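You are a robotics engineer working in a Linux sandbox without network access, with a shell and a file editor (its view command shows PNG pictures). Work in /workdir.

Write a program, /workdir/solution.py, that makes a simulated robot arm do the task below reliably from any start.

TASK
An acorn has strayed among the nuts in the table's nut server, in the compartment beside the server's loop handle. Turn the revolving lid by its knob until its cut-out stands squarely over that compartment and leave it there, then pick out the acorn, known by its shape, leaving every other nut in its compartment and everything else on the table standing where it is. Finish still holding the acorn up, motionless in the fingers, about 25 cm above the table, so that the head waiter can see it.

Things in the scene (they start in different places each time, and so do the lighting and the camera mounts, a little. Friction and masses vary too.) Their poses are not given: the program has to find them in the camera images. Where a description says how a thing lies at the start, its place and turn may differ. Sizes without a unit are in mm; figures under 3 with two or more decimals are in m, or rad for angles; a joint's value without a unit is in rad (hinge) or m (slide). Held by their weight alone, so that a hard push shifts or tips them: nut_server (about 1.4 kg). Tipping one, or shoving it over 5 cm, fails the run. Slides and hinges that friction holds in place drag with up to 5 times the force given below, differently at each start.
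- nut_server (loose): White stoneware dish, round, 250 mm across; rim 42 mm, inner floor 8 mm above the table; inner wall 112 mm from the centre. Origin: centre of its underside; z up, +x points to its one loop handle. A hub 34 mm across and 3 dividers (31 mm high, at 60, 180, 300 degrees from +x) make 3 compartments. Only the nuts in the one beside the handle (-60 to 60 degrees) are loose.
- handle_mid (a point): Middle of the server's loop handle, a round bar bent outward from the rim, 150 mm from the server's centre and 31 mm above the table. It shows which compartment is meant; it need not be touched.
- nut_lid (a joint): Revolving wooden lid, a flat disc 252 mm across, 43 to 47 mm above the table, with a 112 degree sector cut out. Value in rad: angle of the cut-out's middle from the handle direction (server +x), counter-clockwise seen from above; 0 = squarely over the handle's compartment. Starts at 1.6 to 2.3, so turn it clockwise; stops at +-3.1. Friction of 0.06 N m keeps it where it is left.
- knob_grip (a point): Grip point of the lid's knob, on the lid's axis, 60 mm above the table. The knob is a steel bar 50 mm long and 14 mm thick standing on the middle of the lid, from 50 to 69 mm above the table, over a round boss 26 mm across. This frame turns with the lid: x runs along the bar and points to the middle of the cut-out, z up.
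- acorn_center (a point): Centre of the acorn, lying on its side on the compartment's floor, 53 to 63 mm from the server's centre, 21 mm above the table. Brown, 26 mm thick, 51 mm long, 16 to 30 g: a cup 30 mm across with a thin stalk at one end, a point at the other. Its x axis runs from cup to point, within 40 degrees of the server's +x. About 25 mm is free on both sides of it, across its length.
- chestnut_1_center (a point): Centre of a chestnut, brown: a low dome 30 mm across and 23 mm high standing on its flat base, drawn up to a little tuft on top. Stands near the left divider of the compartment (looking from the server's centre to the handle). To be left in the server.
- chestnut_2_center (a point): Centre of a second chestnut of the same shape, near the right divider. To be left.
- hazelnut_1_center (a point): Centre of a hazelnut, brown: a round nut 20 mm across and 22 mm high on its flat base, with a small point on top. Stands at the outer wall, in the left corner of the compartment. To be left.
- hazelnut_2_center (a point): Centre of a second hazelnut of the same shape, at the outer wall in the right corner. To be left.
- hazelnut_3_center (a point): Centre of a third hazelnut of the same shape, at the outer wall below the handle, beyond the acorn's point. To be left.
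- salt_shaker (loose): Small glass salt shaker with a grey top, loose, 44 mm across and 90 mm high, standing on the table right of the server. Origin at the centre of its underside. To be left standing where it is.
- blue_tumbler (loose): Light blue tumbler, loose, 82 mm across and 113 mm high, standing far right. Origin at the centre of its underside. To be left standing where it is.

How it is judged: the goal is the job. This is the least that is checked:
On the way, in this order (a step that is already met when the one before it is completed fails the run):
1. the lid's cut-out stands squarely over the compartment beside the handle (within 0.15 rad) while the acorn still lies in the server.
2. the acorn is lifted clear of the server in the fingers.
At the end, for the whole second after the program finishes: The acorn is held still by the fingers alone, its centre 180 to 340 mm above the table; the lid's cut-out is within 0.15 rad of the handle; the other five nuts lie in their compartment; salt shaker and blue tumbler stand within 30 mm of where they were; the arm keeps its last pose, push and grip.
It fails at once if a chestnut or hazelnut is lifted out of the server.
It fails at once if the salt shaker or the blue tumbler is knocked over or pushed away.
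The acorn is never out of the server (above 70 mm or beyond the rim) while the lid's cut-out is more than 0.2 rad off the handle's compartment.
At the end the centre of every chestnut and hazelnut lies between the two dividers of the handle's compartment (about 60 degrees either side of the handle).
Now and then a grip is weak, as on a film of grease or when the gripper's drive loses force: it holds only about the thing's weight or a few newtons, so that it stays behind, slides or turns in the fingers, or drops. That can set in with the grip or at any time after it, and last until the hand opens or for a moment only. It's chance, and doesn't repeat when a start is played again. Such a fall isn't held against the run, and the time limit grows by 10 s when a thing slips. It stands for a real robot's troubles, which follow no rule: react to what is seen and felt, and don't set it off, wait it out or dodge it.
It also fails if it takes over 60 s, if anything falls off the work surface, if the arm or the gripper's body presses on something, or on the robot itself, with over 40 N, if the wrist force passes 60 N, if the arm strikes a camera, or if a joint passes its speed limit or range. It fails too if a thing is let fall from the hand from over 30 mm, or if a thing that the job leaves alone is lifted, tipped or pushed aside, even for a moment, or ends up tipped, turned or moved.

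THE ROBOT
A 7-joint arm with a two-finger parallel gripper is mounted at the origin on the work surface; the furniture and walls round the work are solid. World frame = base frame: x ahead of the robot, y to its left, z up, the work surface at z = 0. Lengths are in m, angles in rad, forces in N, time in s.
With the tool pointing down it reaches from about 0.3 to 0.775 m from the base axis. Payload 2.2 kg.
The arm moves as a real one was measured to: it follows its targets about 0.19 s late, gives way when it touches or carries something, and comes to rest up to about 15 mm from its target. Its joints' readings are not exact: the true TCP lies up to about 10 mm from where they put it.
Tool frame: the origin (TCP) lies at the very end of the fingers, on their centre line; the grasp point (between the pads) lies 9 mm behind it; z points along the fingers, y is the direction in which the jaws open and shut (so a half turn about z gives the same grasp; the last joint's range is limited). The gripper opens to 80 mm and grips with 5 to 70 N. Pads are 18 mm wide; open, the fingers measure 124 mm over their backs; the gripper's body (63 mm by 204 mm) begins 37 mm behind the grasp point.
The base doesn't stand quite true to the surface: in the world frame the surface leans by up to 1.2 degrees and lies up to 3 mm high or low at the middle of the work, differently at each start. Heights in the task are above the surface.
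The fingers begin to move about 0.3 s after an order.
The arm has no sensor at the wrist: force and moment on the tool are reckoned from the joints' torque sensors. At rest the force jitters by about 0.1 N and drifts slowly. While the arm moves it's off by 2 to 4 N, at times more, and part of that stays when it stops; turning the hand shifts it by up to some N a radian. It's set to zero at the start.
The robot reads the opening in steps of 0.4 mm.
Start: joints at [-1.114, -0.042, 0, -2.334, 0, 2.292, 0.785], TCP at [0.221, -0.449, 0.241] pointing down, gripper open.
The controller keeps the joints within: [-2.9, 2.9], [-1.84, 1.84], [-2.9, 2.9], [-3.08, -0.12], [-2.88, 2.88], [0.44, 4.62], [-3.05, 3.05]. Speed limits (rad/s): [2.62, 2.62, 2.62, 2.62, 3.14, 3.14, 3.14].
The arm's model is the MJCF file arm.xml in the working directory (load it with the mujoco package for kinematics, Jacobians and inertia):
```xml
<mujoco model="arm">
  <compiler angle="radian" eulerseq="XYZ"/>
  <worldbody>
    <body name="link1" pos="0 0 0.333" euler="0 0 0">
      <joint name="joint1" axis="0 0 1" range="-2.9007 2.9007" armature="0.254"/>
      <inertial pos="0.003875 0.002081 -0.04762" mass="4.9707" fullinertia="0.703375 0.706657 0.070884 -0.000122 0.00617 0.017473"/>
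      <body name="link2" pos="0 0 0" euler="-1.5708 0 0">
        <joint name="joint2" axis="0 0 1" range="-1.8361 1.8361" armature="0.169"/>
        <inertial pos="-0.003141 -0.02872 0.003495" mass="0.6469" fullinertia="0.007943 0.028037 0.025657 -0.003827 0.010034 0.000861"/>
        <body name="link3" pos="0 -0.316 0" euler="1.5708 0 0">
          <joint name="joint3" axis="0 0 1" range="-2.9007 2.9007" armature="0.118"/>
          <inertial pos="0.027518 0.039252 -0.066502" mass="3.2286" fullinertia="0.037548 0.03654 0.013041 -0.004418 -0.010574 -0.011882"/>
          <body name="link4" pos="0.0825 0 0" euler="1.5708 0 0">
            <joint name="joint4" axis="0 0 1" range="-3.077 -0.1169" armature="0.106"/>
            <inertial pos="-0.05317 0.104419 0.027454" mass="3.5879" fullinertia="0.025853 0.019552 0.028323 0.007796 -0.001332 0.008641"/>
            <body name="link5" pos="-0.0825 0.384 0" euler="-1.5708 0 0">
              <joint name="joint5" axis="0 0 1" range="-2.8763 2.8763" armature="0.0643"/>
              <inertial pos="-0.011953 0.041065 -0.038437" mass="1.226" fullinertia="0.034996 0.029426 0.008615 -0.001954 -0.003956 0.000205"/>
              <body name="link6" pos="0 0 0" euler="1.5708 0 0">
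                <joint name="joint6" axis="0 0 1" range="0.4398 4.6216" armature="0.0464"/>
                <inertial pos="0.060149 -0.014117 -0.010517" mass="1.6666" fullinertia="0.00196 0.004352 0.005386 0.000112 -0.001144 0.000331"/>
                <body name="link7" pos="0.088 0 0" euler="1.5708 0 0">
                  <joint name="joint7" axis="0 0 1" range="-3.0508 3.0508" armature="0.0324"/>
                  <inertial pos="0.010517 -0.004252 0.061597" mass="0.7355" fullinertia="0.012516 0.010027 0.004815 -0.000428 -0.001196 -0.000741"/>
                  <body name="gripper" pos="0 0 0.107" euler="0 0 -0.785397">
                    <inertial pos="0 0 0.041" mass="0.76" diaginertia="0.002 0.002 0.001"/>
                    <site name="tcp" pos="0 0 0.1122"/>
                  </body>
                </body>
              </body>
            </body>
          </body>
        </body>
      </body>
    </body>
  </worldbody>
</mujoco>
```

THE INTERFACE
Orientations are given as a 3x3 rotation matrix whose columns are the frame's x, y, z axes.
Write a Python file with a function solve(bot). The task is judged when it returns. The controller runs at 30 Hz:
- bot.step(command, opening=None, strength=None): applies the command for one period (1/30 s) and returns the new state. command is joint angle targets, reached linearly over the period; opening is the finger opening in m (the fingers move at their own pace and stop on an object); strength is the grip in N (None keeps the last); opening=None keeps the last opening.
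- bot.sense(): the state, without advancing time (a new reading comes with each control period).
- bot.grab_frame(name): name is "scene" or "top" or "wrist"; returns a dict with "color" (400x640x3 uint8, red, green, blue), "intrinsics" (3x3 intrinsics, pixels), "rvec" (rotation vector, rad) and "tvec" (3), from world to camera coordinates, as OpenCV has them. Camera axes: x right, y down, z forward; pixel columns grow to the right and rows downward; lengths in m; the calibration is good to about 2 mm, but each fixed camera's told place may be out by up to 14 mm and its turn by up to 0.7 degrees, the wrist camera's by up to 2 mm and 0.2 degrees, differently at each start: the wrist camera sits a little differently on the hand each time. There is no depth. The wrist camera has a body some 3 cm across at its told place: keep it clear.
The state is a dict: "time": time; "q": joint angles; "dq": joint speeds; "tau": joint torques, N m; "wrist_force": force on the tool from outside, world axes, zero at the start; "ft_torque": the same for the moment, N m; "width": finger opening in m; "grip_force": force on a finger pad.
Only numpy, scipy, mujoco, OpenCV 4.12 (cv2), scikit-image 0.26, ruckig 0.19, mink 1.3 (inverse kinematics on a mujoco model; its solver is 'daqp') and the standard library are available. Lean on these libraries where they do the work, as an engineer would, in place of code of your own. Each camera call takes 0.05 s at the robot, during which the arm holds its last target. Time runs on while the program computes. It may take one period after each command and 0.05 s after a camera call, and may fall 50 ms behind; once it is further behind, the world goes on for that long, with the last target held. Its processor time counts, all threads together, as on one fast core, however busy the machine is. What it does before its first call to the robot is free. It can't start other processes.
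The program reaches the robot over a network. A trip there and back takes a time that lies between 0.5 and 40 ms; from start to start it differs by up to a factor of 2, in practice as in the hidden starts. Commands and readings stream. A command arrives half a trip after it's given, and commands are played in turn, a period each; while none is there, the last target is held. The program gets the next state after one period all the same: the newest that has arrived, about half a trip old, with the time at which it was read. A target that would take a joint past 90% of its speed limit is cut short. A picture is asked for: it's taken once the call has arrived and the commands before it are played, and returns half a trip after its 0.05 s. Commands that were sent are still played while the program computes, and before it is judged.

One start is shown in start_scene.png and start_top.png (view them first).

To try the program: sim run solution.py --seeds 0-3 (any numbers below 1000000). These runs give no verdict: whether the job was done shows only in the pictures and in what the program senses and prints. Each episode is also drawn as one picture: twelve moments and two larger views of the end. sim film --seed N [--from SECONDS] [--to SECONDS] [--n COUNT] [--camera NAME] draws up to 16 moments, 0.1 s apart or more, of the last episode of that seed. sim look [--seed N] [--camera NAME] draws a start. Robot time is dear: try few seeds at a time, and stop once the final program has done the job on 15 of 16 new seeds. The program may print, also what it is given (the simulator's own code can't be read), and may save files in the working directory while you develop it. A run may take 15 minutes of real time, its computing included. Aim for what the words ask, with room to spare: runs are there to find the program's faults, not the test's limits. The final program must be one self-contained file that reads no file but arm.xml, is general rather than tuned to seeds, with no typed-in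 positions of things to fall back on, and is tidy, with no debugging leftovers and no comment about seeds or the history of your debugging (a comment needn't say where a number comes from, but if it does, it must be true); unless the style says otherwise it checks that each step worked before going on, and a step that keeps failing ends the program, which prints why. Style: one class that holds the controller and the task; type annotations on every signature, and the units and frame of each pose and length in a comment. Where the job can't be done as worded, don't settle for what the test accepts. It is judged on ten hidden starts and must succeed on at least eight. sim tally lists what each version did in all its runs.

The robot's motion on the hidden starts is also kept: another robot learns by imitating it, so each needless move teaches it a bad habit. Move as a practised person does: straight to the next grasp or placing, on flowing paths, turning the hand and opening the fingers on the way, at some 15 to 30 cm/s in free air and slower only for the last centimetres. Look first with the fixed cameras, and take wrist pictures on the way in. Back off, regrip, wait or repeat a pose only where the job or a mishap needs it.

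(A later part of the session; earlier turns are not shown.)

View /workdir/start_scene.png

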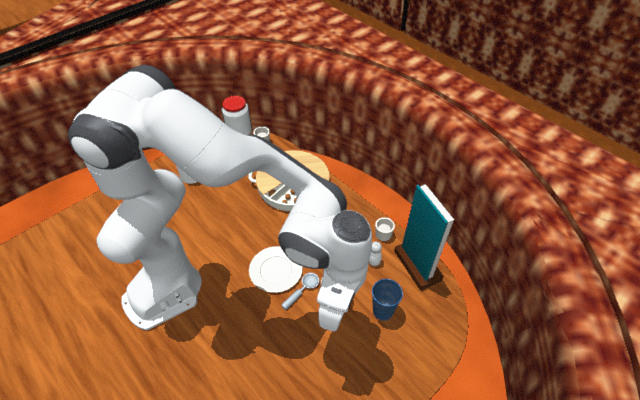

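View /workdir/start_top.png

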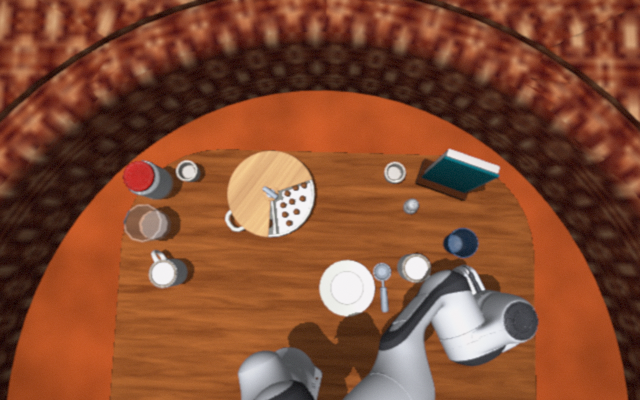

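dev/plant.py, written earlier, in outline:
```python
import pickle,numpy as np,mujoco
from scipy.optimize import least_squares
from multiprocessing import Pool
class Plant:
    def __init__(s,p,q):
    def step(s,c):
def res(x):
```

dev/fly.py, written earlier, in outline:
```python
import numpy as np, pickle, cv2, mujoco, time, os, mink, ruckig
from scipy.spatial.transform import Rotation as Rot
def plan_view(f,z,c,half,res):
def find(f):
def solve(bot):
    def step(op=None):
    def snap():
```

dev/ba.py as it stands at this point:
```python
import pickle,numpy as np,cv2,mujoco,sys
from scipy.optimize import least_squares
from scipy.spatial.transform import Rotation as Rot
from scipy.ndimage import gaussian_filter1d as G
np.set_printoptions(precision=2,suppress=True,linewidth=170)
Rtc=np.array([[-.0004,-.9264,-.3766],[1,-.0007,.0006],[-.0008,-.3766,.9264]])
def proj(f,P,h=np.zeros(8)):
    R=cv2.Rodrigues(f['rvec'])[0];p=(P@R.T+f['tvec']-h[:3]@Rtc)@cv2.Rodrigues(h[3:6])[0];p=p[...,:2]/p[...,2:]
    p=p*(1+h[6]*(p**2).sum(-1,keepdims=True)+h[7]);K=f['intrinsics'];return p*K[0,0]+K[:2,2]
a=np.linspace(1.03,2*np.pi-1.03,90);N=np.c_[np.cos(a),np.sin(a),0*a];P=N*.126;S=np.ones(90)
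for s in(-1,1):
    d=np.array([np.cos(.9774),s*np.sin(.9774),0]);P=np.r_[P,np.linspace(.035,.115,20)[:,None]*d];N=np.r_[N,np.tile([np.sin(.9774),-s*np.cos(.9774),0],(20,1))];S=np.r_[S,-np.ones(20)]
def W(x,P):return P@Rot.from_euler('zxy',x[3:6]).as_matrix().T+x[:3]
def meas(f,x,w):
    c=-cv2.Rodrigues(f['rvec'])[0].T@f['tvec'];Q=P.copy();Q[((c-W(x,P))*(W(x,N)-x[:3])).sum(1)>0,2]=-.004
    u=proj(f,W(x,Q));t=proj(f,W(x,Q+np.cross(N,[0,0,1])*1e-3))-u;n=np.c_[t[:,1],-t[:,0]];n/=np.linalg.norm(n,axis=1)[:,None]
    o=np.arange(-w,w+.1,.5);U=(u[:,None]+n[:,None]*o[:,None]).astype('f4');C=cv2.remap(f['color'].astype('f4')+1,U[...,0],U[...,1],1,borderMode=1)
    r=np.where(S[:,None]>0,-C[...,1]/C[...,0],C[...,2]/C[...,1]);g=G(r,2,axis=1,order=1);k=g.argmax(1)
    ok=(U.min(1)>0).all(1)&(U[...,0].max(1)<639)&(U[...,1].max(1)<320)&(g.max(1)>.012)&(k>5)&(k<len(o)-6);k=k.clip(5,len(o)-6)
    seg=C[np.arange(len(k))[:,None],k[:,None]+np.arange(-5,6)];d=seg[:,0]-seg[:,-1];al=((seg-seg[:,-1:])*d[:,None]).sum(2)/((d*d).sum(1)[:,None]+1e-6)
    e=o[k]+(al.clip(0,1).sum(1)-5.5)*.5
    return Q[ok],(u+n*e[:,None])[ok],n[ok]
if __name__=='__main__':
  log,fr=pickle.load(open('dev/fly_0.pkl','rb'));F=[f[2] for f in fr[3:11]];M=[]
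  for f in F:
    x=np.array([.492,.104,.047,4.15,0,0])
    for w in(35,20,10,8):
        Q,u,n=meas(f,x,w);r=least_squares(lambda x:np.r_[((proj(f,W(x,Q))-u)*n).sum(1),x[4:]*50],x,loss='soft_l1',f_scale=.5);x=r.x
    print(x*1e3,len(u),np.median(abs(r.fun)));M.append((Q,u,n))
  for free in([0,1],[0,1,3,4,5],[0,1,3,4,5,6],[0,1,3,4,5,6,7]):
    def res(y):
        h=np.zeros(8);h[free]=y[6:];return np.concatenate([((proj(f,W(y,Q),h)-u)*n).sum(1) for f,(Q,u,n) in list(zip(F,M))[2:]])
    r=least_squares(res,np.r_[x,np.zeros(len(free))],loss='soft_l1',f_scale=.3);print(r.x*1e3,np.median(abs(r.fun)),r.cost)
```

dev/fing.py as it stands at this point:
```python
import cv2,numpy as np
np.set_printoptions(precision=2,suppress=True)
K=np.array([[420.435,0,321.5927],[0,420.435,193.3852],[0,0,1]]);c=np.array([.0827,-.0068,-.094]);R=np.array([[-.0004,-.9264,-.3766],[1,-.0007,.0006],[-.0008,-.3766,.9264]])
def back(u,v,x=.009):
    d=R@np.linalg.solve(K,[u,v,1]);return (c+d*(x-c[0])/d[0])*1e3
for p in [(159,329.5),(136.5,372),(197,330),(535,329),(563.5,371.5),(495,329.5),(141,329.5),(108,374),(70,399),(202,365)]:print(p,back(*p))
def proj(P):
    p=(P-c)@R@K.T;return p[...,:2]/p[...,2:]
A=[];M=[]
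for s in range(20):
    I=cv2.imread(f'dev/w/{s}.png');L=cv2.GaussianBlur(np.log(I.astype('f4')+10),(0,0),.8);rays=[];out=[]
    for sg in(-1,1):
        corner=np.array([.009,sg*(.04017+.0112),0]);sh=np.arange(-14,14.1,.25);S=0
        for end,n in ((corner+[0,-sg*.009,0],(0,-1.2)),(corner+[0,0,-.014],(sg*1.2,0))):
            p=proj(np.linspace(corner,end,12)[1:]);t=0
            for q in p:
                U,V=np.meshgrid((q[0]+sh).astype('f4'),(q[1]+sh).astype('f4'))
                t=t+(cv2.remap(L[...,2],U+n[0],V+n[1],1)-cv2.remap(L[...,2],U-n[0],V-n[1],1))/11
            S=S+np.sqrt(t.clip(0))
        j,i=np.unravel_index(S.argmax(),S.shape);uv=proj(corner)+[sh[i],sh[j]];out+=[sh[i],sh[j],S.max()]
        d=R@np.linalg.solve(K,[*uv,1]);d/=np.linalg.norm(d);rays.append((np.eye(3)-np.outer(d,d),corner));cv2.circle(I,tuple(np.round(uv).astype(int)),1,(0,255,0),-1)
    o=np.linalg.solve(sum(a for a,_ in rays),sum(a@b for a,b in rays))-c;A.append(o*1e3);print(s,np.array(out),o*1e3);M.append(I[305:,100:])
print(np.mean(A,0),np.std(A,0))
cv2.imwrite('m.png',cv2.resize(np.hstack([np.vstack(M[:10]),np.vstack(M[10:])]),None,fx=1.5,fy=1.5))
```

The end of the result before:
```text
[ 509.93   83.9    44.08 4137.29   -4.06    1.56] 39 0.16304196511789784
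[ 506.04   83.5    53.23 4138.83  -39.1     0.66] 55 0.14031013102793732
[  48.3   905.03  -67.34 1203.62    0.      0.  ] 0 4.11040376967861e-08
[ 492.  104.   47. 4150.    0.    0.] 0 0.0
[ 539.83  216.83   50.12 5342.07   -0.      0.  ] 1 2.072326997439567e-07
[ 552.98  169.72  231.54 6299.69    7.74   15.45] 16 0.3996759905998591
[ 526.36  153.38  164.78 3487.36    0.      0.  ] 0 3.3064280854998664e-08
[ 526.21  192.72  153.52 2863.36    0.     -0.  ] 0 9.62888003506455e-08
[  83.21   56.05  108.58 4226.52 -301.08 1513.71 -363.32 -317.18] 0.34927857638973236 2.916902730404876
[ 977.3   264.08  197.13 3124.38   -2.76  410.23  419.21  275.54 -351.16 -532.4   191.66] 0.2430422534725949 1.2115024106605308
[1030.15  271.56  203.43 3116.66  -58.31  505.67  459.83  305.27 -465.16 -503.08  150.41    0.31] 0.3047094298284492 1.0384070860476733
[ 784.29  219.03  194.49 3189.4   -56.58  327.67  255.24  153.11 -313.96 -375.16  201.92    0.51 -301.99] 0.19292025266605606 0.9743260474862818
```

```bash
cd /workdir; sed -i 's/\[.492,.104,.047,4.15,0,0\]/[.508,.0837,.047,4.138,0,0]/; s/(35,20,10,8)/(20,12,8,8)/; s/x\[4:\]\*50/x[4:]*100/' dev/ba.py; python dev/ba.py; cat > dev/b.py <<'E'
from ba import *
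log,fr=pickle.load(open('dev/fly_0.pkl','rb'));I=[]
for f in fr[4:10]:
    f=f[2];x=np.array([.508,.0837,.047,4.138,0,0]);i=f['color'][...,::-1].copy()
    for p in proj(f,W(x,P)):cv2.circle(i,tuple(p.round().astype(int)),1,(255,0,0),-1)
    for p in meas(f,x,20)[1]:cv2.circle(i,tuple(p.round().astype(int)),1,(0,255,0),-1)
    I.append(i)
cv2.imwrite('m.png',np.vstack([np.hstack(I[:3]),np.hstack(I[3:])]))
E
python dev/b.py
```

View /workdir/m.png

```text
[ 510.02   83.95   43.88 4137.86   -1.97    0.25] 39 0.1971872805326481
[ 506.24   83.2    52.92 4132.2   -36.77    5.5 ] 75 0.17838397894765806
[ 506.7    83.26   51.97 4136.59  -30.02    7.38] 64 0.14212957857858383
[ 505.37   83.8    49.52 4138.2    -0.14    1.2 ] 38 0.10933273379993144
[ 506.21   82.53   53.18 4133.25    1.91    3.36] 23 0.2373927115153256
[ 504.01   83.34   50.18 4140.02   -9.82    3.75] 44 0.2534628331361057
[ 504.22   83.14   50.31 4137.25   -6.95    3.04] 45 0.13953000230337306
[ 526.14  173.24  137.88 2951.78   -0.     -0.  ] 1 6.761376699069308e-08
[ 505.59   84.46   50.59 4136.94  -13.57   11.79    1.53    0.07] 0.5357950338645863 68.6746623089867
[ 503.61   83.35   50.23 4093.1   -11.3    -8.78   -0.07    2.15    7.84   -7.15   51.5 ] 0.34327339348202324 46.342460469499834
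[ 490.88   88.92   62.33 3649.44   41.6    87.21  -34.89   39.46  110.92 -197.76  502.97 -571.84] 7.028480538349559 1300.2574727259773
[ 504.22   83.89   51.93 4116.59  -11.67   -3.12   -0.54    0.93    7.18   -2.5    27.96    8.85  -15.11] 0.2208022519777818 39.80646554634039
```

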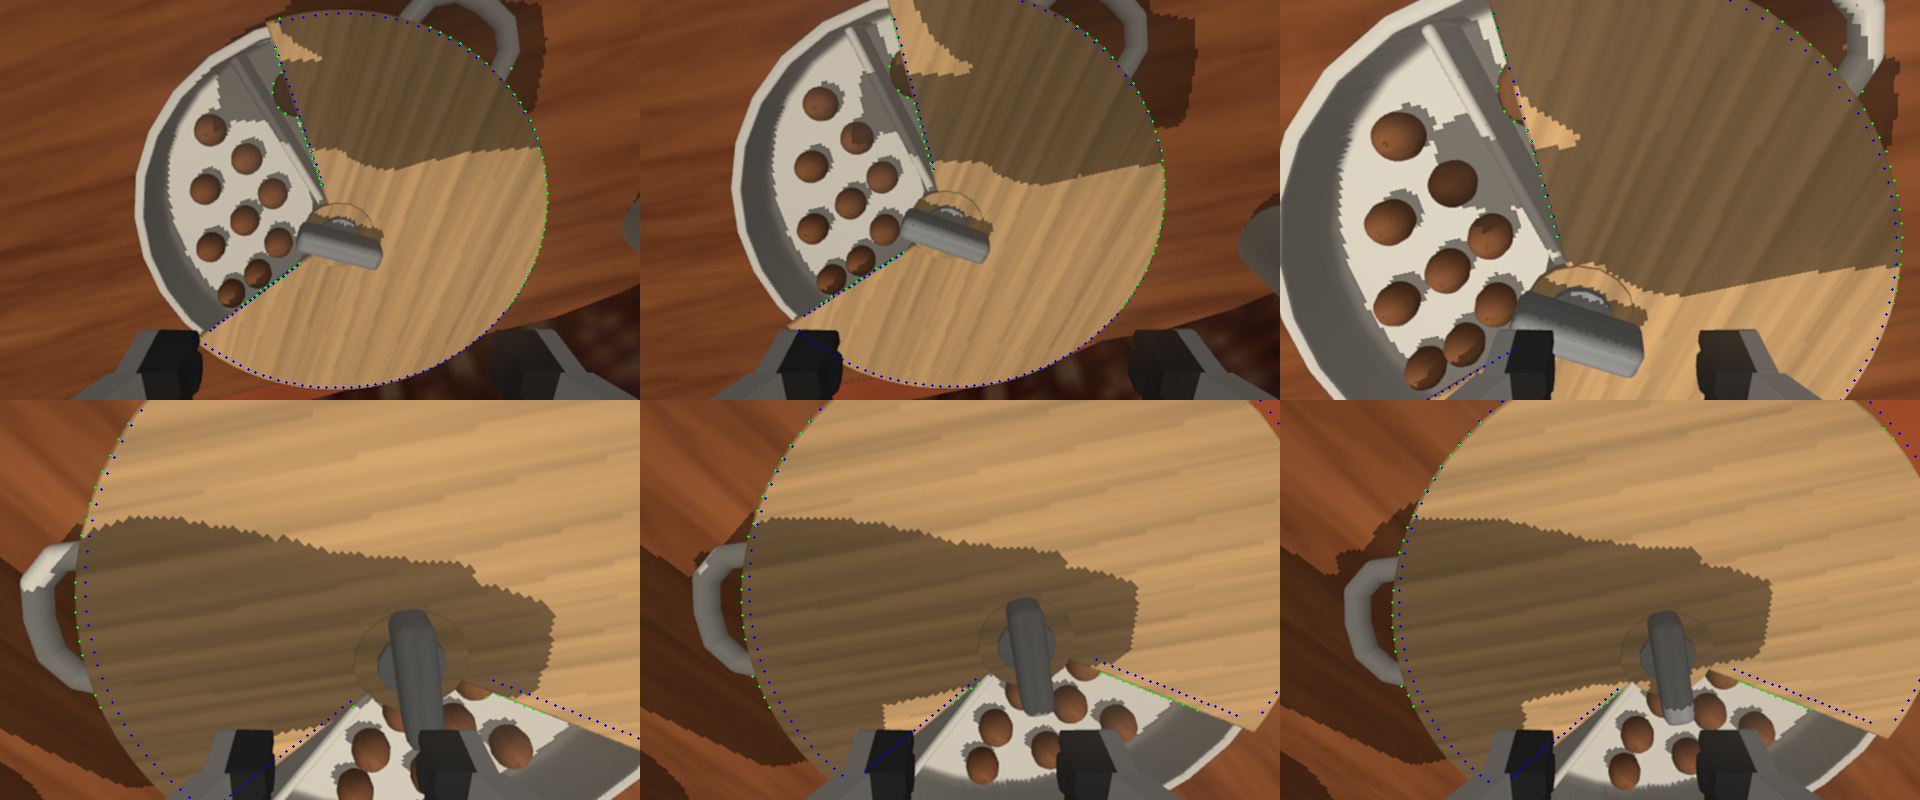

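```bash
cd /workdir; sed -i 's/(U\[...,1\].max(1)<320)/(U[...,1].max(1)<399)\&((u[:,1]<318)|(abs(u[:,0]-348)<f["w"]*1600)|(abs(u[:,0]-348)>f["w"]*2100+135))/' dev/ba.py
cat > dev/b.py <<'E'
from ba import *
log,fr=pickle.load(open('dev/fly_0.pkl','rb'));F=[];M=[]
for _,_,f,s in fr[4:10]:
    f['w']=s['width'];x=np.array([.505,.0835,.050,4.138,0,0])
    for w in(12,8,8):
        Q,u,n=meas(f,x,w);r=least_squares(lambda x:np.r_[((proj(f,W(x,Q))-u)*n).sum(1),x[4:]*100],x,loss='soft_l1',f_scale=.5);x=r.x
    ok=abs(r.fun[:-2])<1.5
    print(x*1e3,len(u),np.median(abs(r.fun)));M.append((Q[ok],u[ok],n[ok]));F.append(f)
for free in([0,1],[0,1,8],[0,1,6],[0,1,6,8],[0,1,3,4,5,8],[0,1,3,4,5,6,8],[0,1,3,4,5,6,7,8]):
    def res(y):
        h=np.zeros(9);h[free]=y[6:];o=[]
        for f,(Q,u,n) in list(zip(F,M))[1:]:
            Q=Q+(np.hypot(Q[:,0],Q[:,1])<.12)[:,None]*h[8]*np.c_[np.full(len(Q),.83),-.56*np.sign(Q[:,1]),0*Q[:,0]]
            o.append(((proj(f,W(y,Q),h)-u)*n).sum(1))
        return np.concatenate(o)
    r=least_squares(res,np.r_[x,np.zeros(len(free))],loss='soft_l1',f_scale=.3);print(free,r.x*1e3,np.median(abs(r.fun)),r.cost)
E
python dev/b.py; sed -i 's/corner=np.array(\[.009,sg\*(.04017+.0112),0\])/corner=np.array([.0065,sg*(.04017+.0103),-.003])/' dev/fing.py; python dev/fing.py | tail -21
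```

```text
[ 506.39   83.71   49.58 4147.68  -18.03    0.23] 112 0.20025322257711162
[ 506.77   83.46   49.91 4144.21  -16.39    3.4 ] 98 0.20322492770105027
[ 505.35   83.81   49.61 4138.35   -0.89   -0.16] 45 0.11483487975869457
[ 503.96   83.31   49.75 4136.83    0.72    6.53] 43 0.1727753477819935
[ 503.97   83.4    50.18 4141.37  -11.45    3.61] 53 0.26314914995142724
[ 504.18   83.24   50.32 4139.53   -9.43    2.49] 58 0.2015983183132372
[0, 1] [ 505.45   84.46   50.46 4138.32  -12.81    8.87    1.44    0.08] 0.4927796387652454 45.120705613655794
[0, 1, 8] [ 504.82   83.89   50.79 4139.96   -9.73    3.72    1.16    0.1    -0.62] 0.4994247063620927 41.662699722368764
[0, 1, 6] [ 505.36   84.51   49.41 4140.49  -12.81    8.92    1.91    0.21   14.92] 0.4892776804898452 42.12776387212449
[0, 1, 6, 8] [ 504.96   84.1    50.14 4140.79  -11.19    5.33    1.5     0.16    8.22   -0.44] 0.5030119935976152 41.17965901770353
[0, 1, 3, 4, 5, 8] [ 503.63   83.33   50.79 4102.     -9.73   -4.92    1.39    2.34   -0.68   -8.5    39.97   -0.43] 0.39902325268237965 31.27788623496403
[0, 1, 3, 4, 5, 6, 8] [ 504.28   84.28   47.67 4100.36  -14.43    4.84    1.65    2.32    4.28   -7.76   42.75   31.34    0.7 ] 0.3417105810778345 24.577823792216527
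[0, 1, 3, 4, 5, 6, 7, 8] [ 504.4    84.03   51.66 4122.7   -11.69    1.12   -0.65    0.98    7.35   -2.95   20.28   13.29  -16.88   -0.01] 0.22447377248070732 15.608388900806458
0 [7.75 3.   1.93 9.   2.5  1.8 ] [ 0.43 -2.23  0.58]
1 [-0.5   1.25  1.98  0.5   1.25  1.56] [0.11 0.02 0.36]
2 [7.   2.   2.03 5.   2.75 1.64] [ 1.01 -1.64 -0.25]
3 [ 4.   -0.5   1.95  8.   -0.5   1.81] [-0.92 -1.52  0.91]
4 [ 7.   -6.75  1.79  3.75 -6.5   1.73] [-0.99 -1.51 -1.47]
5 [ 7.25 -8.75  1.96  7.5  -7.5   1.96] [-2.06 -1.96 -0.77]
6 [ 5.75  1.25  2.07 11.5   1.5   1.92] [-0.81 -2.18  1.51]
7 [ 2.   -0.75  1.96  4.5  -0.75  1.9 ] [-0.69 -0.82  0.52]
8 [1.5  0.25 2.02 3.5  1.5  1.94] [-0.18 -0.61  0.56]
9 [ 7.25 -0.75  1.71 10.25 -0.25  1.7 ] [-0.72 -2.27  0.67]
10 [ 2.25 -0.5   1.81 -1.75 -0.25  1.81] [ 0.73 -0.14 -1.02]
11 [8.75 1.25 2.02 5.5  2.5  1.82] [ 1.14 -1.97 -0.61]
12 [ 2.5  -1.5   2.01  8.5  -1.    1.89] [-1.5  -1.34  1.3 ]
13 [ 8.   -0.5   1.61 11.5   0.75  1.7 ] [-0.66 -2.51  0.85]
14 [7.25 1.5  1.91 7.75 1.5  1.5 ] [ 0.27 -2.    0.27]
15 [-4.25 -1.    1.56  1.5  -0.25  1.66] [-1.3   0.48  1.3 ]
16 [2.25 3.25 1.61 6.   4.25 1.49] [ 0.18 -1.01  1.27]
17 [ 1.   -3.5   2.04  7.75 -2.25  1.86] [-2.04 -1.01  1.31]
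18 [5.   4.5  2.   8.75 5.5  1.83] [ 0.49 -1.74  1.39]
19 [ 1.   -0.75  1.36  1.    0.5   1.9 ] [-0.02 -0.25 -0.02]
[-0.38 -1.31  0.43] [0.92 0.84 0.85]
```

```bash
cd /workdir; cat > dev/motion.py <<'E'
import numpy as np, mujoco, mink, ruckig, cv2, pickle
from scipy.spatial.transform import Rotation
PERIOD=1/30
DELAY=.075;LAG=.04;LEAD=.075;KP=.7;KI=4.
STICTION=np.array([9,10,10,11,4,18,12])*1e-3
class M:
    def __init__(s,bot):
        s.bot=bot;s.model=m=mujoco.MjModel.from_xml_path('arm.xml');s.data=mujoco.MjData(m);s.ik=mink.Configuration(m)
        s.task=mink.FrameTask('tcp','site',1.,.3);s.post=mink.PostureTask(m,[0,0,.02,0,0,0,0]);s.post.set_target(np.zeros(7))
        s.state=bot.sense();q=s.state['q'];s.ik.update(q);p,R=s.fk()
        s.otg=ruckig.Ruckig(5,PERIOD);s.i=i=ruckig.InputParameter(5);s.o=ruckig.OutputParameter(5)
        i.current_position=[*p,np.arctan2(R[1,0],R[0,0]),0];i.max_acceleration=[.6,.6,.6,4,2];i.max_jerk=[3,3,3,20,10];i.synchronization=ruckig.Synchronization.Phase
        s.hist=[(s.state['time'],q.copy())];s.exp=q.copy();s.I=np.zeros(7);s.fr=np.zeros(7);s.log=[];s.e=np.zeros(7);s.op=None
    def fk(s,q=None):
        s.data.qpos[:]=s.state['q'] if q is None else q;mujoco.mj_kinematics(s.model,s.data);return s.data.site_xpos[0].copy(),s.data.site_xmat[0].reshape(3,3).copy()
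    def tick(s):
        r=s.otg.update(s.i,s.o);s.o.pass_to_input(s.i);x=s.o.new_position;q0=s.ik.q.copy()
        R=Rotation.from_euler('ZYX',[x[3],x[4],np.pi]).as_matrix()
        s.task.set_target(mink.SE3.from_rotation_and_translation(mink.SO3.from_matrix(R),np.array(x[:3])))
        for _ in range(2):s.ik.integrate_inplace(mink.solve_ik(s.ik,[s.task,s.post],1.,'daqp',1e-6),1.)
        q=s.ik.q.copy();v=(q-q0)/PERIOD
        s.fr=np.clip(s.fr+(q-q0)/FR,-1,1)
        c=q+LEAD*v+FF*STICTION*s.fr+KP*s.e+s.I;t=s.state['time']
        s.state=s.bot.step(c,s.op);now=s.state['time'];s.hist+=[(now-PERIOD*.99,q0),(now,q)];s.hist=s.hist[-20:]
        T=np.maximum.accumulate([h[0] for h in s.hist]);Q=np.array([h[1] for h in s.hist])
        s.exp=np.array([np.interp(now-DELAY-np.linspace(0,2*LAG,5),T,Q[:,j]).mean() for j in range(7)])
        s.e=np.clip(s.exp-s.state['q'],-.02,.02);s.I=np.clip(s.I+KI*PERIOD*s.e/(1+(v/.3)**2),-.04,.04)
        s.log.append((c,s.state,np.array(x),s.exp))
        return r==ruckig.Result.Working
    def go(s,p,speed=.25,vz=0,hold=0):
        s.i.target_position=list(p);s.i.target_velocity=[0,0,vz,0,0];s.i.max_velocity=[speed]*3+[1.8,1]
        while s.tick():pass
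        for _ in range(hold):s.tick()
FF=1.;FR=.002
E
cat > dev/tune.py <<'E'
import motion,numpy as np
from plant import *
class Fake:
    def __init__(s,lat,fs):
        p=np.load('dev/plant.npy');p[14:21]*=fs;q=np.array([-1.114,-.042,0,-2.334,0,2.292,.785]);s.P=Plant(p,q);s.buf=[q]*lat;s.c=q;s.t=0
    def sense(s):return dict(time=s.t,q=s.P.d.qpos.copy())
    def step(s,c,op=None):
        s.buf+=list(np.linspace(s.c,c,9)[1:]);s.c=c
        for _ in range(8):s.P.step(s.buf.pop(0))
        s.t+=1/30;return s.sense()
def run(a):
    motion.KP,motion.KI,motion.FF,motion.DELAY=a;out=[]
    for lat,fs in((12,1),(10,.7),(17,1.3)):
        m=motion.M(Fake(lat,fs));E=[]
        for p,sp,vz in[([.5,.1,.16,2.9,0],.25,-.08),([.51,.09,.055,2.9,0],.1,0),([.51,.09,.055,1,0],.1,0),([.51,.09,.09,1,0],.2,.05),([.54,.14,.08,1.3,.3],.2,-.04),([.541,.141,.017,1.3,.3],.07,0)]:
            m.go(p,sp,vz)
            if vz==0:
                mx=max(np.linalg.norm((m.fk(l[1]['q'])[0]-m.fk(l[3])[0])[:2]) for l in m.log[-15:]);e=[mx]
                for _ in range(3):
                    for _ in range(6):m.tick()
                    e.append(np.linalg.norm(m.fk()[0]-p[:3]))
                E.append(e)
        out.append(np.max(E,0)*1e3)
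    return a,np.array(out).ravel().round(1)
with Pool(4) as p:
    for r in p.map(run,[(kp,ki,ff,d) for kp,ki in((0,2),(.5,3),(.7,5),(1.1,5)) for ff in(0,.7,1) for d in(.055,.075)]):print(*r)
E
OMP_NUM_THREADS=1 python dev/tune.py
```

```text
(0, 2, 0, 0.055) [4.4 5.9 5.1 5.  3.5 4.9 4.9 4.9 8.6 7.  6.4 5.1]
(0, 2, 0, 0.075) [5.6 4.7 4.9 4.2 3.  3.9 3.7 3.7 9.1 5.  6.  4.9]
(0, 2, 0.7, 0.055) [ 8.2  6.5  5.5  5.5  7.9  5.1  5.   5.  11.2 10.5  8.   6.8]
(0, 2, 0.7, 0.075) [7.6 5.9 4.2 4.2 8.2 3.7 3.9 3.9 9.2 9.3 6.9 5.6]
(0, 2, 1, 0.055) [10.8  6.   5.5  5.4 10.3  5.4  5.4  5.3 12.2 10.8  8.2  7. ]
(0, 2, 1, 0.075) [10.3  5.2  4.2  4.2 10.5  4.   4.2  4.2 11.3  9.8  7.2  5.8]
(0.5, 3, 0, 0.055) [4.3 4.4 4.5 4.4 3.4 4.8 4.2 4.  5.6 7.  6.8 6.6]
(0.5, 3, 0, 0.075) [3.5 3.6 3.6 3.5 3.1 3.3 3.4 3.2 4.1 5.7 5.5 5.5]
(0.5, 3, 0.7, 0.055) [6.2 6.1 5.8 5.7 5.8 5.3 5.1 3.9 7.2 7.1 6.8 6.7]
(0.5, 3, 0.7, 0.075) [6.4 4.5 4.8 4.7 5.3 4.2 4.2 4.  6.6 5.5 5.6 5.4]
(0.5, 3, 1, 0.055) [ 8.6  6.5  6.2  6.   6.3  5.6  5.4  3.8 10.1  8.2  7.6  7.4]
(0.5, 3, 1, 0.075) [7.6 5.1 5.1 5.1 6.8 4.6 4.5 4.  8.6 6.7 6.4 6.3]
(0.7, 5, 0, 0.055) [4.6 6.8 5.7 3.8 3.7 5.4 5.6 2.1 6.1 8.8 7.3 5.4]
(0.7, 5, 0, 0.075) [4.3 5.2 4.3 4.7 3.2 4.3 4.4 2.2 5.7 7.9 6.8 5.4]
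(0.7, 5, 0.7, 0.055) [ 6.   7.1  6.8  3.7  6.   5.6  4.   3.4  8.6 10.4  8.8  6.3]
(0.7, 5, 0.7, 0.075) [5.5 5.8 6.8 3.2 5.2 5.1 4.  2.8 6.8 8.6 7.7 6.1]
(0.7, 5, 1, 0.055) [ 8.   7.1  6.5  3.6  8.6  5.4  3.5  2.9  9.  10.6  9.4  5.7]
(0.7, 5, 1, 0.075) [7.3 6.  6.1 3.8 7.8 4.6 3.5 2.7 8.2 8.6 8.3 5.5]
(1.1, 5, 0, 0.055) [ 5.  11.1  5.5  6.5  3.   6.5  4.8  2.9  6.3 14.3  9.2  4. ]
(1.1, 5, 0, 0.075) [ 3.8  8.2  6.8  4.2  2.9  5.5  4.1  3.2  7.6  9.9 10.   2.9]
(1.1, 5, 0.7, 0.055) [ 5.6  8.3  6.6  3.   5.9  8.4  4.8  3.3  8.5 10.5 12.5  5.8]
(1.1, 5, 0.7, 0.075) [ 5.   6.7  4.6  4.2  5.8  9.1  7.1  3.   6.2  9.3 11.4  8.7]
(1.1, 5, 1, 0.055) [ 8.4  8.2  5.   4.   8.1  8.   5.9  3.4  8.8 14.4 11.   8.1]
(1.1, 5, 1, 0.075) [ 8.9  8.3  4.   4.2  7.3  5.7  5.   1.6  7.3  9.8 10.6  7.9]
```

```bash
cd /workdir; (cat dev/motion.py; sed -n '/^def plan_view/,/^def solve/p' dev/fly.py | head -n -1; cat <<'E'
KP=.4;KI=2.;FF=0
def solve(bot):
    m=M(bot);f=bot.grab_frame('top');c=find(f);fr=[('top',0,f,m.state)]
    def snap():fr.append(('wrist',0,bot.grab_frame('wrist'),m.state))
    snap()
    for dx,dy,z,y,t,op in[(0,0,.2,0,0,.06),(0,0,.13,0,0,.04),(0,0,.14,1.6,0,.02),(0,0,.2,3.1,0,.02),(0,0,.13,3.1,0,.04),(0,.05,.14,1.6,.3,.04),(0,.05,.18,-1.6,-.3,.014),(.07,0,.066,0,0,.014)]:
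        m.op=op;m.go([c[0]+dx,c[1]+dy,z,y,t],hold=18);snap()
    f0=m.state['wrist_force'][2];m.i.target_position=[c[0]+.07,c[1],.03,0,0];m.i.max_velocity=[.012]*3+[1,1]
    while m.tick() and abs(m.state['wrist_force'][2]-f0)<6:pass
    snap();print(c,m.fk()[0]);m.go([c[0]+.07,c[1],.09,0,0],.1,hold=6)
    pickle.dump((m.log,fr),open(f'dev/cal_{int(c[0]*1e3)}.pkl','wb'))
E
) > dev/cal.py; sim run dev/cal.py --seeds 3-4; ls dev
```

```text
seed 3: ran (22.4 s)
  peaks (forces smoothed over 0.04 s; joint_speed as a share of its limit): {'wrist_N': 6.43, 'joint_speed': 0.66}
  printed:
    [0.48 0.02] [0.54714829 0.01986395 0.04948814]
seed 4: ran (22.17 s)
  peaks (forces smoothed over 0.04 s; joint_speed as a share of its limit): {'wrist_N': 5.95, 'joint_speed': 0.66}
  printed:
    [0.508 0.004] [0.57478557 0.00375874 0.05210173]
seed 3 drawn, picture: /workdir/pics/film_6_3.png
seed 4 drawn, picture: /workdir/pics/film_6_4.png
2 run
a.py
b.py
ba.py
cal.py
cal_480.pkl
cal_508.pkl
fing.py
fly.py
fly_0.pkl
motion.py
plant.npy
plant.py
probe.py
probe_0.pkl
probe_1.pkl
tune.py
w
```

```bash
cd /workdir; cat > dev/b.py <<'E'
from ba import *
m=mujoco.MjModel.from_xml_path('arm.xml'); d=mujoco.MjData(m)
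def fk(q):
    d.qpos[:]=q;mujoco.mj_kinematics(m,d);return d.site_xpos[0].copy()
import fly
for name in('480','508'):
  log,fr=pickle.load(open(f'dev/cal_{name}.pkl','rb'));F=[];M=[]
  print([(round(fk(l[1]['q'])[2]*1e3,1),round(l[1]['wrist_force'][2],1)) for l in log[-85:-25:3]].__repr__().replace('np.float64',''))
  f=fr[2][2];c=fly.find(f);I=fly.plan_view(f,.047,c,.12,.002);Y,X=np.mgrid[-60:61,-60:61];w=(I[...,2]/I[...,1]>.85)&(np.hypot(X,Y)<55)&(I[...,0]>5)
  x=np.array([*c,.049,np.arctan2(Y[w].mean(),X[w].mean()),0,0])
  for _,_,f,s in fr[2:9]:
    f['w']=s['width']
    for w in(25,12,8,8):
        Q,u,n=meas(f,x,w);r=least_squares(lambda x:np.r_[((proj(f,W(x,Q))-u)*n).sum(1),x[4:]*100],x,loss='soft_l1',f_scale=.5);x=r.x
    ok=abs(r.fun[:-2])<1.5
    print(x*1e3,len(u),np.median(abs(r.fun)));M.append((Q[ok],u[ok],n[ok]));F.append(f)
  for free in([0,1],[0,1,2],[0,1,8],[0,1,6],[0,1,7],[0,1,3,4,5],[0,1,3,4,5,6],[0,1,3,4,5,6,7],[0,1,2,3,4,5,6,7,8]):
    def res(y):
        h=np.zeros(9);h[free]=y[6:];o=[]
        for f,(Q,u,n) in list(zip(F,M)):
            Q=Q+(np.hypot(Q[:,0],Q[:,1])<.12)[:,None]*h[8]*np.c_[np.full(len(Q),.83),-.56*np.sign(Q[:,1]),0*Q[:,0]]
            o.append(((proj(f,W(y,Q),h)-u)*n).sum(1))
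        return np.concatenate(o)
    r=least_squares(res,np.r_[x,np.zeros(len(free))],loss='soft_l1',f_scale=.3);print(free,r.x*1e3,np.median(abs(r.fun)).round(2),r.cost.round())
E
python dev/b.py
cat > dev/fit.py <<'E'
from plant import *
import plant
def load(name):
    log,_=pickle.load(open(name,'rb'));log=log[:-90]
    T=np.array([l[1]['time'] for l in log]);Q=np.array([l[1]['q'] for l in log]);C=np.array([l[0] for l in log])
    plant.T,plant.Q=T,Q;plant.TC=np.maximum.accumulate(np.c_[T-.0325,T].ravel());plant.CC=np.stack([np.r_[C[:1],C[:-1]],C],1).reshape(-1,7)
plant.x0=np.log([40,30,50,25,35,25,10,4,6,5,5,3,2,1,1,1,1,1,.5,.5,.3,400,15,37,1,.05,.05,5])
for n in('480','508'):
    load(f'dev/cal_{n}.pkl')
    with Pool(4) as pool:
        def jac(x):
            r=pool.map(res,[x]+[x+.02*e for e in np.eye(len(x))]);return (np.array(r[1:])-r[0]).T/.02
        r=least_squares(res,np.log(np.load('dev/plant.npy')),jac,max_nfev=30)
    p=np.exp(r.x);print(p[:21].reshape(3,7),p[21:],r.fun[:-28].reshape(-1,7).std(0));np.save(f'dev/plant{n}.npy',p)
E
OMP_NUM_THREADS=1 python dev/fit.py
```

```text
[((61.9), (-1.0)), ((61.9), (-0.6)), ((62.7), (-1.6)), ((63.2), (-2.1)), ((63.3), (-2.1)), ((63.3), (-2.0)), ((63.3), (-2.1)), ((63.1), (-1.8)), ((62.6), (-1.2)), ((61.8), (-0.8)), ((61.1), (-0.2)), ((59.9), (0.8)), ((58.2), (0.2)), ((56.4), (-0.2)), ((54.7), (-0.5)), ((53.3), (0.5)), ((51.8), (0.4)), ((50.3), (0.8)), ((49.5), (6.3)), ((49.5), (6.3))]
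[  483.76    22.39    48.64 -2906.77    -3.16   -21.21] 88 0.13675585842019033
[  483.56    23.3     48.88 -2903.95    -2.5    -24.62] 70 0.13302394728020855
[  484.72    24.56    49.06 -2906.11    -6.38   -26.19] 53 0.11194061127431958
[  484.64    24.97    48.93 -2904.67    -7.24   -21.64] 104 0.11929608275334445
[  484.5     25.96    49.03 -2902.25    -6.24   -18.23] 73 0.15016254650810829
[  486.04    25.8     49.12 -2895.59   -10.78   -29.41] 80 0.14092671305858193
[  483.86    25.1     49.42 -2905.96     1.74   -29.9 ] 66 0.08995236031973257
[0, 1] [  484.44    24.49    48.85 -2904.59    -5.63   -24.49     0.4     -1.01] 0.81 129.0
[0, 1, 2] [  484.38    24.35    44.66 -2904.15    -6.56   -24.44     0.28    -1.13     4.47] 0.78 112.0
[0, 1, 8] [  484.75    24.58    48.85 -2904.49    -6.54   -21.38     0.36    -1.02     0.28] 0.85 128.0
[0, 1, 6] [  484.46    24.53    47.77 -2904.55    -6.97   -24.92     0.86    -0.97    15.76] 0.89 126.0
[0, 1, 7] [  484.44    24.58    46.02 -2903.88    -6.42   -22.59     1.36    -1.04    16.21] 0.7 118.0
[0, 1, 3, 4, 5] [  484.31    24.53    48.83 -2903.31    -5.66   -24.78     0.13    -2.11     1.13     3.96     0.97] 0.74 127.0
[0, 1, 3, 4, 5, 6] [  484.13    24.76    45.74 -2847.85    -6.41   -22.79    -0.11    -7.33     4.97    27.     -50.67    41.15] 0.81 117.0
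[0, 1, 3, 4, 5, 6, 7] [  484.11    24.64    43.62 -2849.77    -5.24   -23.87     2.      -7.23    -0.14    26.41   -49.3     39.37    14.84] 0.63 106.0
[0, 1, 2, 3, 4, 5, 6, 7, 8] [  485.26    24.92    42.55 -2842.05    -9.01    -8.67     0.47    -7.48     2.37     2.82    27.47   -57.16    25.37    11.02     1.06] 0.62 97.0
[((61.0), (-0.8)), ((61.0), (-0.0)), ((61.1), (-0.1)), ((62.1), (-1.4)), ((63.0), (-0.8)), ((63.4), (-0.8)), ((63.4), (-1.1)), ((63.2), (-0.9)), ((62.6), (0.0)), ((61.9), (0.9)), ((61.2), (0.7)), ((60.6), (-0.1)), ((60.2), (-0.0)), ((59.6), (0.0)), ((58.5), (1.5)), ((56.8), (1.6)), ((54.9), (0.8)), ((52.9), (1.8)), ((52.2), (6.1)), ((52.2), (6.1))]
[ 520.86   -6.69   50.7  2912.26  -15.69    4.05] 92 0.175646964577483
[ 520.88   -6.36   51.3  2905.38   -9.26    0.33] 60 0.14519164291193157
[ 522.76   -5.38   51.5  2917.46  -11.33   13.29] 61 0.172124218015221
[ 521.93   -4.98   50.84 2912.6    -7.76    6.67] 105 0.14375452148554788
[ 522.07   -4.04   51.16 2913.02   -7.33   10.51] 84 0.21026299293718098
[ 524.73   -4.94   51.34 2929.48  -19.68   10.67] 81 0.35038583628551834
[ 521.15   -4.38   51.45 2911.04  -14.8     1.65] 75 0.10097665984261729
[0, 1] [ 521.8    -5.09   51.42 2912.19  -13.33    7.55    0.39   -1.11] 0.95 127.0
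[0, 1, 2] [ 521.84   -5.13   49.85 2912.6   -13.42    8.42    0.33   -1.08    1.6 ] 0.86 125.0
[0, 1, 8] [ 522.74   -5.3    51.33 2911.72  -11.56   17.93    0.34   -1.07    0.84] 0.9 125.0
[0, 1, 6] [ 521.78   -5.09   51.69 2912.14  -13.3     7.09    0.27   -1.13   -4.05] 0.92 127.0
[0, 1, 7] [ 521.86   -5.08   49.63 2912.92  -12.16   10.21    0.97   -1.07    9.36] 0.76 123.0
[0, 1, 3, 4, 5] [ 521.43   -5.51   51.52 2883.36  -12.89    6.3     0.82    1.03   -1.04   -9.71   27.51] 0.74 120.0
[0, 1, 3, 4, 5, 6] [ 521.39   -5.51   51.84 2881.6   -13.16    5.67    0.76    1.25   -1.31  -10.71   29.04   -4.4 ] 0.73 119.0
[0, 1, 3, 4, 5, 6, 7] [ 521.41   -5.32   50.63 2884.4   -14.3     6.94    1.73    1.18   -3.64  -10.21   27.28   -8.37    8.83] 0.63 116.0
[0, 1, 2, 3, 4, 5, 6, 7, 8] [ 522.9    -5.89   50.26 2881.79  -10.33   20.31   -0.26    1.52    2.45    0.46  -11.81   28.49  -22.36    0.9     1.37] 0.69 112.0
[[ 19.019  16.122  28.664  47.843 104.095  13.378   0.013]
 [  3.529   6.471   0.123   7.105  18.307   1.504   0.52 ]
 [  0.576   0.927   0.812   0.717   0.897   0.514   0.034]] [416.982   5.077  34.393   0.393   0.069   0.02    3.454] [ 5.454  3.496  4.969  4.99   8.369  4.335 26.106]
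[[ 20.023  19.663  27.313  49.024 140.751  16.005   0.067]
 [  3.424   7.167   0.582   7.377  24.042   1.71    0.592]
 [  0.568   1.05    0.805   0.798   0.973   0.587   0.052]] [441.63    6.642  35.      0.529   0.066   0.031   3.311] [ 5.002  3.269  4.449  4.331  7.538  3.836 23.785]
```

```bash
cd /workdir; python -c "
import pickle,numpy as np
np.set_printoptions(precision=3,suppress=True,linewidth=170)
log,_=pickle.load(open('dev/cal_480.pkl','rb'))
T=np.array([l[1]['time'] for l in log]);print(np.unique(np.diff(T).round(3),return_counts=True))
for l in log[0:14]+log[150:215:2]:print('%.3f'%l[1]['time'],l[0][[0,1,6]],l[1]['q'][[0,1,6]],l[1]['dq'][[0,1,6]],l[3][[0,1,6]])
import matplotlib
"
```

```text
(array([0.033, 0.092, 0.1  ]), array([603,   6,   3]))
0.142 [-1.114 -0.047  0.785] [-1.114 -0.042  0.785] [-0.    -0.002  0.   ] [-1.114 -0.042  0.785]
0.175 [-1.113 -0.044  0.785] [-1.114 -0.042  0.785] [ 0.001 -0.     0.   ] [-1.114 -0.042  0.785]
0.208 [-1.112 -0.045  0.785] [-1.114 -0.042  0.785] [ 0.001 -0.001  0.001] [-1.114 -0.042  0.785]
0.242 [-1.109 -0.048  0.784] [-1.114 -0.042  0.785] [-0.     0.002  0.002] [-1.114 -0.043  0.785]
0.275 [-1.105 -0.052  0.783] [-1.114 -0.042  0.785] [-0.     0.002 -0.   ] [-1.114 -0.043  0.785]
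0.308 [-1.099 -0.057  0.782] [-1.114 -0.042  0.785] [-0.001  0.001 -0.001] [-1.113 -0.044  0.785]
0.342 [-1.091 -0.064  0.78 ] [-1.114 -0.042  0.785] [ 0.007 -0.001  0.001] [-1.112 -0.045  0.785]
0.375 [-1.082 -0.072  0.778] [-1.114 -0.042  0.785] [ 0.022 -0.     0.   ] [-1.11  -0.046  0.784]
0.408 [-1.071 -0.081  0.775] [-1.112 -0.042  0.785] [0.049 0.    0.001] [-1.107 -0.049  0.784]
0.442 [-1.059 -0.091  0.773] [-1.11  -0.042  0.785] [ 0.086 -0.001 -0.006] [-1.104 -0.052  0.783]
0.475 [-1.045 -0.103  0.77 ] [-1.107 -0.042  0.785] [ 0.127 -0.016 -0.021] [-1.098 -0.057  0.782]
0.508 [-1.029 -0.117  0.767] [-1.102 -0.043  0.784] [ 0.175 -0.039 -0.036] [-1.092 -0.062  0.78 ]
0.542 [-1.012 -0.131  0.764] [-1.095 -0.045  0.783] [ 0.228 -0.072 -0.044] [-1.084 -0.069  0.778]
0.575 [-0.993 -0.144  0.761] [-1.086 -0.048  0.781] [ 0.283 -0.113 -0.05 ] [-1.075 -0.076  0.776]
5.267 [0.039 0.109 0.543] [0.045 0.139 0.755] [ 0.001 -0.012 -0.708] [0.042 0.131 0.75 ]
5.333 [0.039 0.106 0.433] [0.045 0.138 0.699] [-0.001 -0.014 -0.968] [0.042 0.13  0.692]
5.400 [0.038 0.104 0.31 ] [0.045 0.137 0.626] [ 0.001 -0.021 -1.237] [0.042 0.129 0.616]
5.467 [0.038 0.101 0.184] [0.045 0.135 0.535] [-0.001 -0.025 -1.483] [0.042 0.127 0.523]
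5.533 [0.037 0.098 0.06 ] [0.045 0.134 0.43 ] [-0.    -0.032 -1.659] [0.042 0.126 0.415]
5.600 [ 0.037  0.095 -0.061] [0.045 0.131 0.316] [ 0.    -0.036 -1.756] [0.042 0.124 0.299]
5.667 [ 0.037  0.093 -0.181] [0.045 0.129 0.198] [-0.001 -0.038 -1.787] [0.042 0.122 0.179]
5.733 [ 0.036  0.09  -0.302] [0.045 0.126 0.078] [-0.002 -0.037 -1.798] [0.042 0.12  0.059]
5.800 [ 0.036  0.088 -0.421] [ 0.045  0.124 -0.042] [-0.001 -0.038 -1.801] [ 0.042  0.119 -0.061]
5.867 [ 0.035  0.086 -0.531] [ 0.045  0.121 -0.162] [ 0.001 -0.035 -1.798] [ 0.042  0.117 -0.181]
5.933 [ 0.035  0.084 -0.624] [ 0.045  0.119 -0.281] [-0.001 -0.033 -1.754] [ 0.042  0.115 -0.299]
6.000 [ 0.034  0.083 -0.696] [ 0.045  0.117 -0.394] [-0.001 -0.03  -1.629] [ 0.042  0.113 -0.412]
6.067 [ 0.034  0.082 -0.748] [ 0.045  0.115 -0.496] [-0.001 -0.029 -1.425] [ 0.042  0.112 -0.514]
6.133 [ 0.033  0.081 -0.783] [ 0.045  0.113 -0.583] [-0.001 -0.028 -1.177] [ 0.042  0.111 -0.599]
6.200 [ 0.033  0.081 -0.799] [ 0.045  0.111 -0.653] [-0.001 -0.025 -0.918] [ 0.042  0.109 -0.667]
6.267 [ 0.032  0.081 -0.8  ] [ 0.045  0.11  -0.706] [-0.    -0.018 -0.659] [ 0.042  0.109 -0.717]
6.333 [ 0.032  0.081 -0.796] [ 0.045  0.109 -0.741] [-0.    -0.016 -0.398] [ 0.042  0.108 -0.749]
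6.400 [ 0.031  0.081 -0.791] [ 0.045  0.108 -0.76 ] [ 0.    -0.009 -0.196] [ 0.042  0.108 -0.766]
6.467 [ 0.031  0.081 -0.79 ] [ 0.045  0.108 -0.769] [ 0.    -0.002 -0.081] [ 0.042  0.108 -0.772]
6.533 [ 0.031  0.082 -0.79 ] [ 0.045  0.108 -0.772] [ 0.001 -0.    -0.028] [ 0.042  0.108 -0.773]
6.600 [ 0.03   0.082 -0.789] [ 0.045  0.108 -0.774] [-0.002  0.002 -0.014] [ 0.042  0.108 -0.773]
6.667 [ 0.03   0.082 -0.789] [ 0.045  0.108 -0.774] [-0.001 -0.    -0.002] [ 0.042  0.108 -0.773]
6.733 [ 0.029  0.082 -0.788] [ 0.045  0.108 -0.774] [0.    0.001 0.   ] [ 0.042  0.108 -0.773]
6.800 [ 0.029  0.082 -0.788] [ 0.045  0.108 -0.774] [-0.001 -0.001 -0.002] [ 0.042  0.108 -0.773]
6.867 [ 0.028  0.082 -0.788] [ 0.045  0.108 -0.774] [-0.     0.    -0.001] [ 0.042  0.108 -0.773]
6.933 [ 0.028  0.082 -0.788] [ 0.045  0.108 -0.774] [ 0.001 -0.001  0.   ] [ 0.042  0.108 -0.773]
7.000 [ 0.027  0.082 -0.788] [ 0.045  0.108 -0.774] [ 0.001 -0.     0.002] [ 0.042  0.108 -0.773]
7.125 [ 0.027  0.082 -0.788] [ 0.045  0.108 -0.774] [-0.004 -0.002  0.001] [ 0.042  0.108 -0.773]
7.192 [ 0.027  0.081 -0.796] [ 0.045  0.107 -0.774] [-0.003 -0.003  0.   ] [ 0.042  0.108 -0.773]
7.258 [ 0.026  0.079 -0.82 ] [ 0.045  0.107 -0.774] [-0.003 -0.002 -0.027] [ 0.042  0.108 -0.774]
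7.325 [ 0.026  0.075 -0.865] [ 0.044  0.107 -0.779] [-0.001 -0.007 -0.136] [ 0.042  0.107 -0.78 ]
7.392 [ 0.026  0.068 -0.93 ] [ 0.044  0.106 -0.794] [ 0.002 -0.023 -0.334] [ 0.042  0.106 -0.796]
7.458 [ 0.025  0.06  -1.013] [ 0.044  0.104 -0.825] [-0.003 -0.041 -0.58 ] [ 0.042  0.103 -0.827]
Traceback (most recent call last):
  File "<string>", line 7, in <module>
    import matplotlib
ModuleNotFoundError: No module named 'matplotlib'
```

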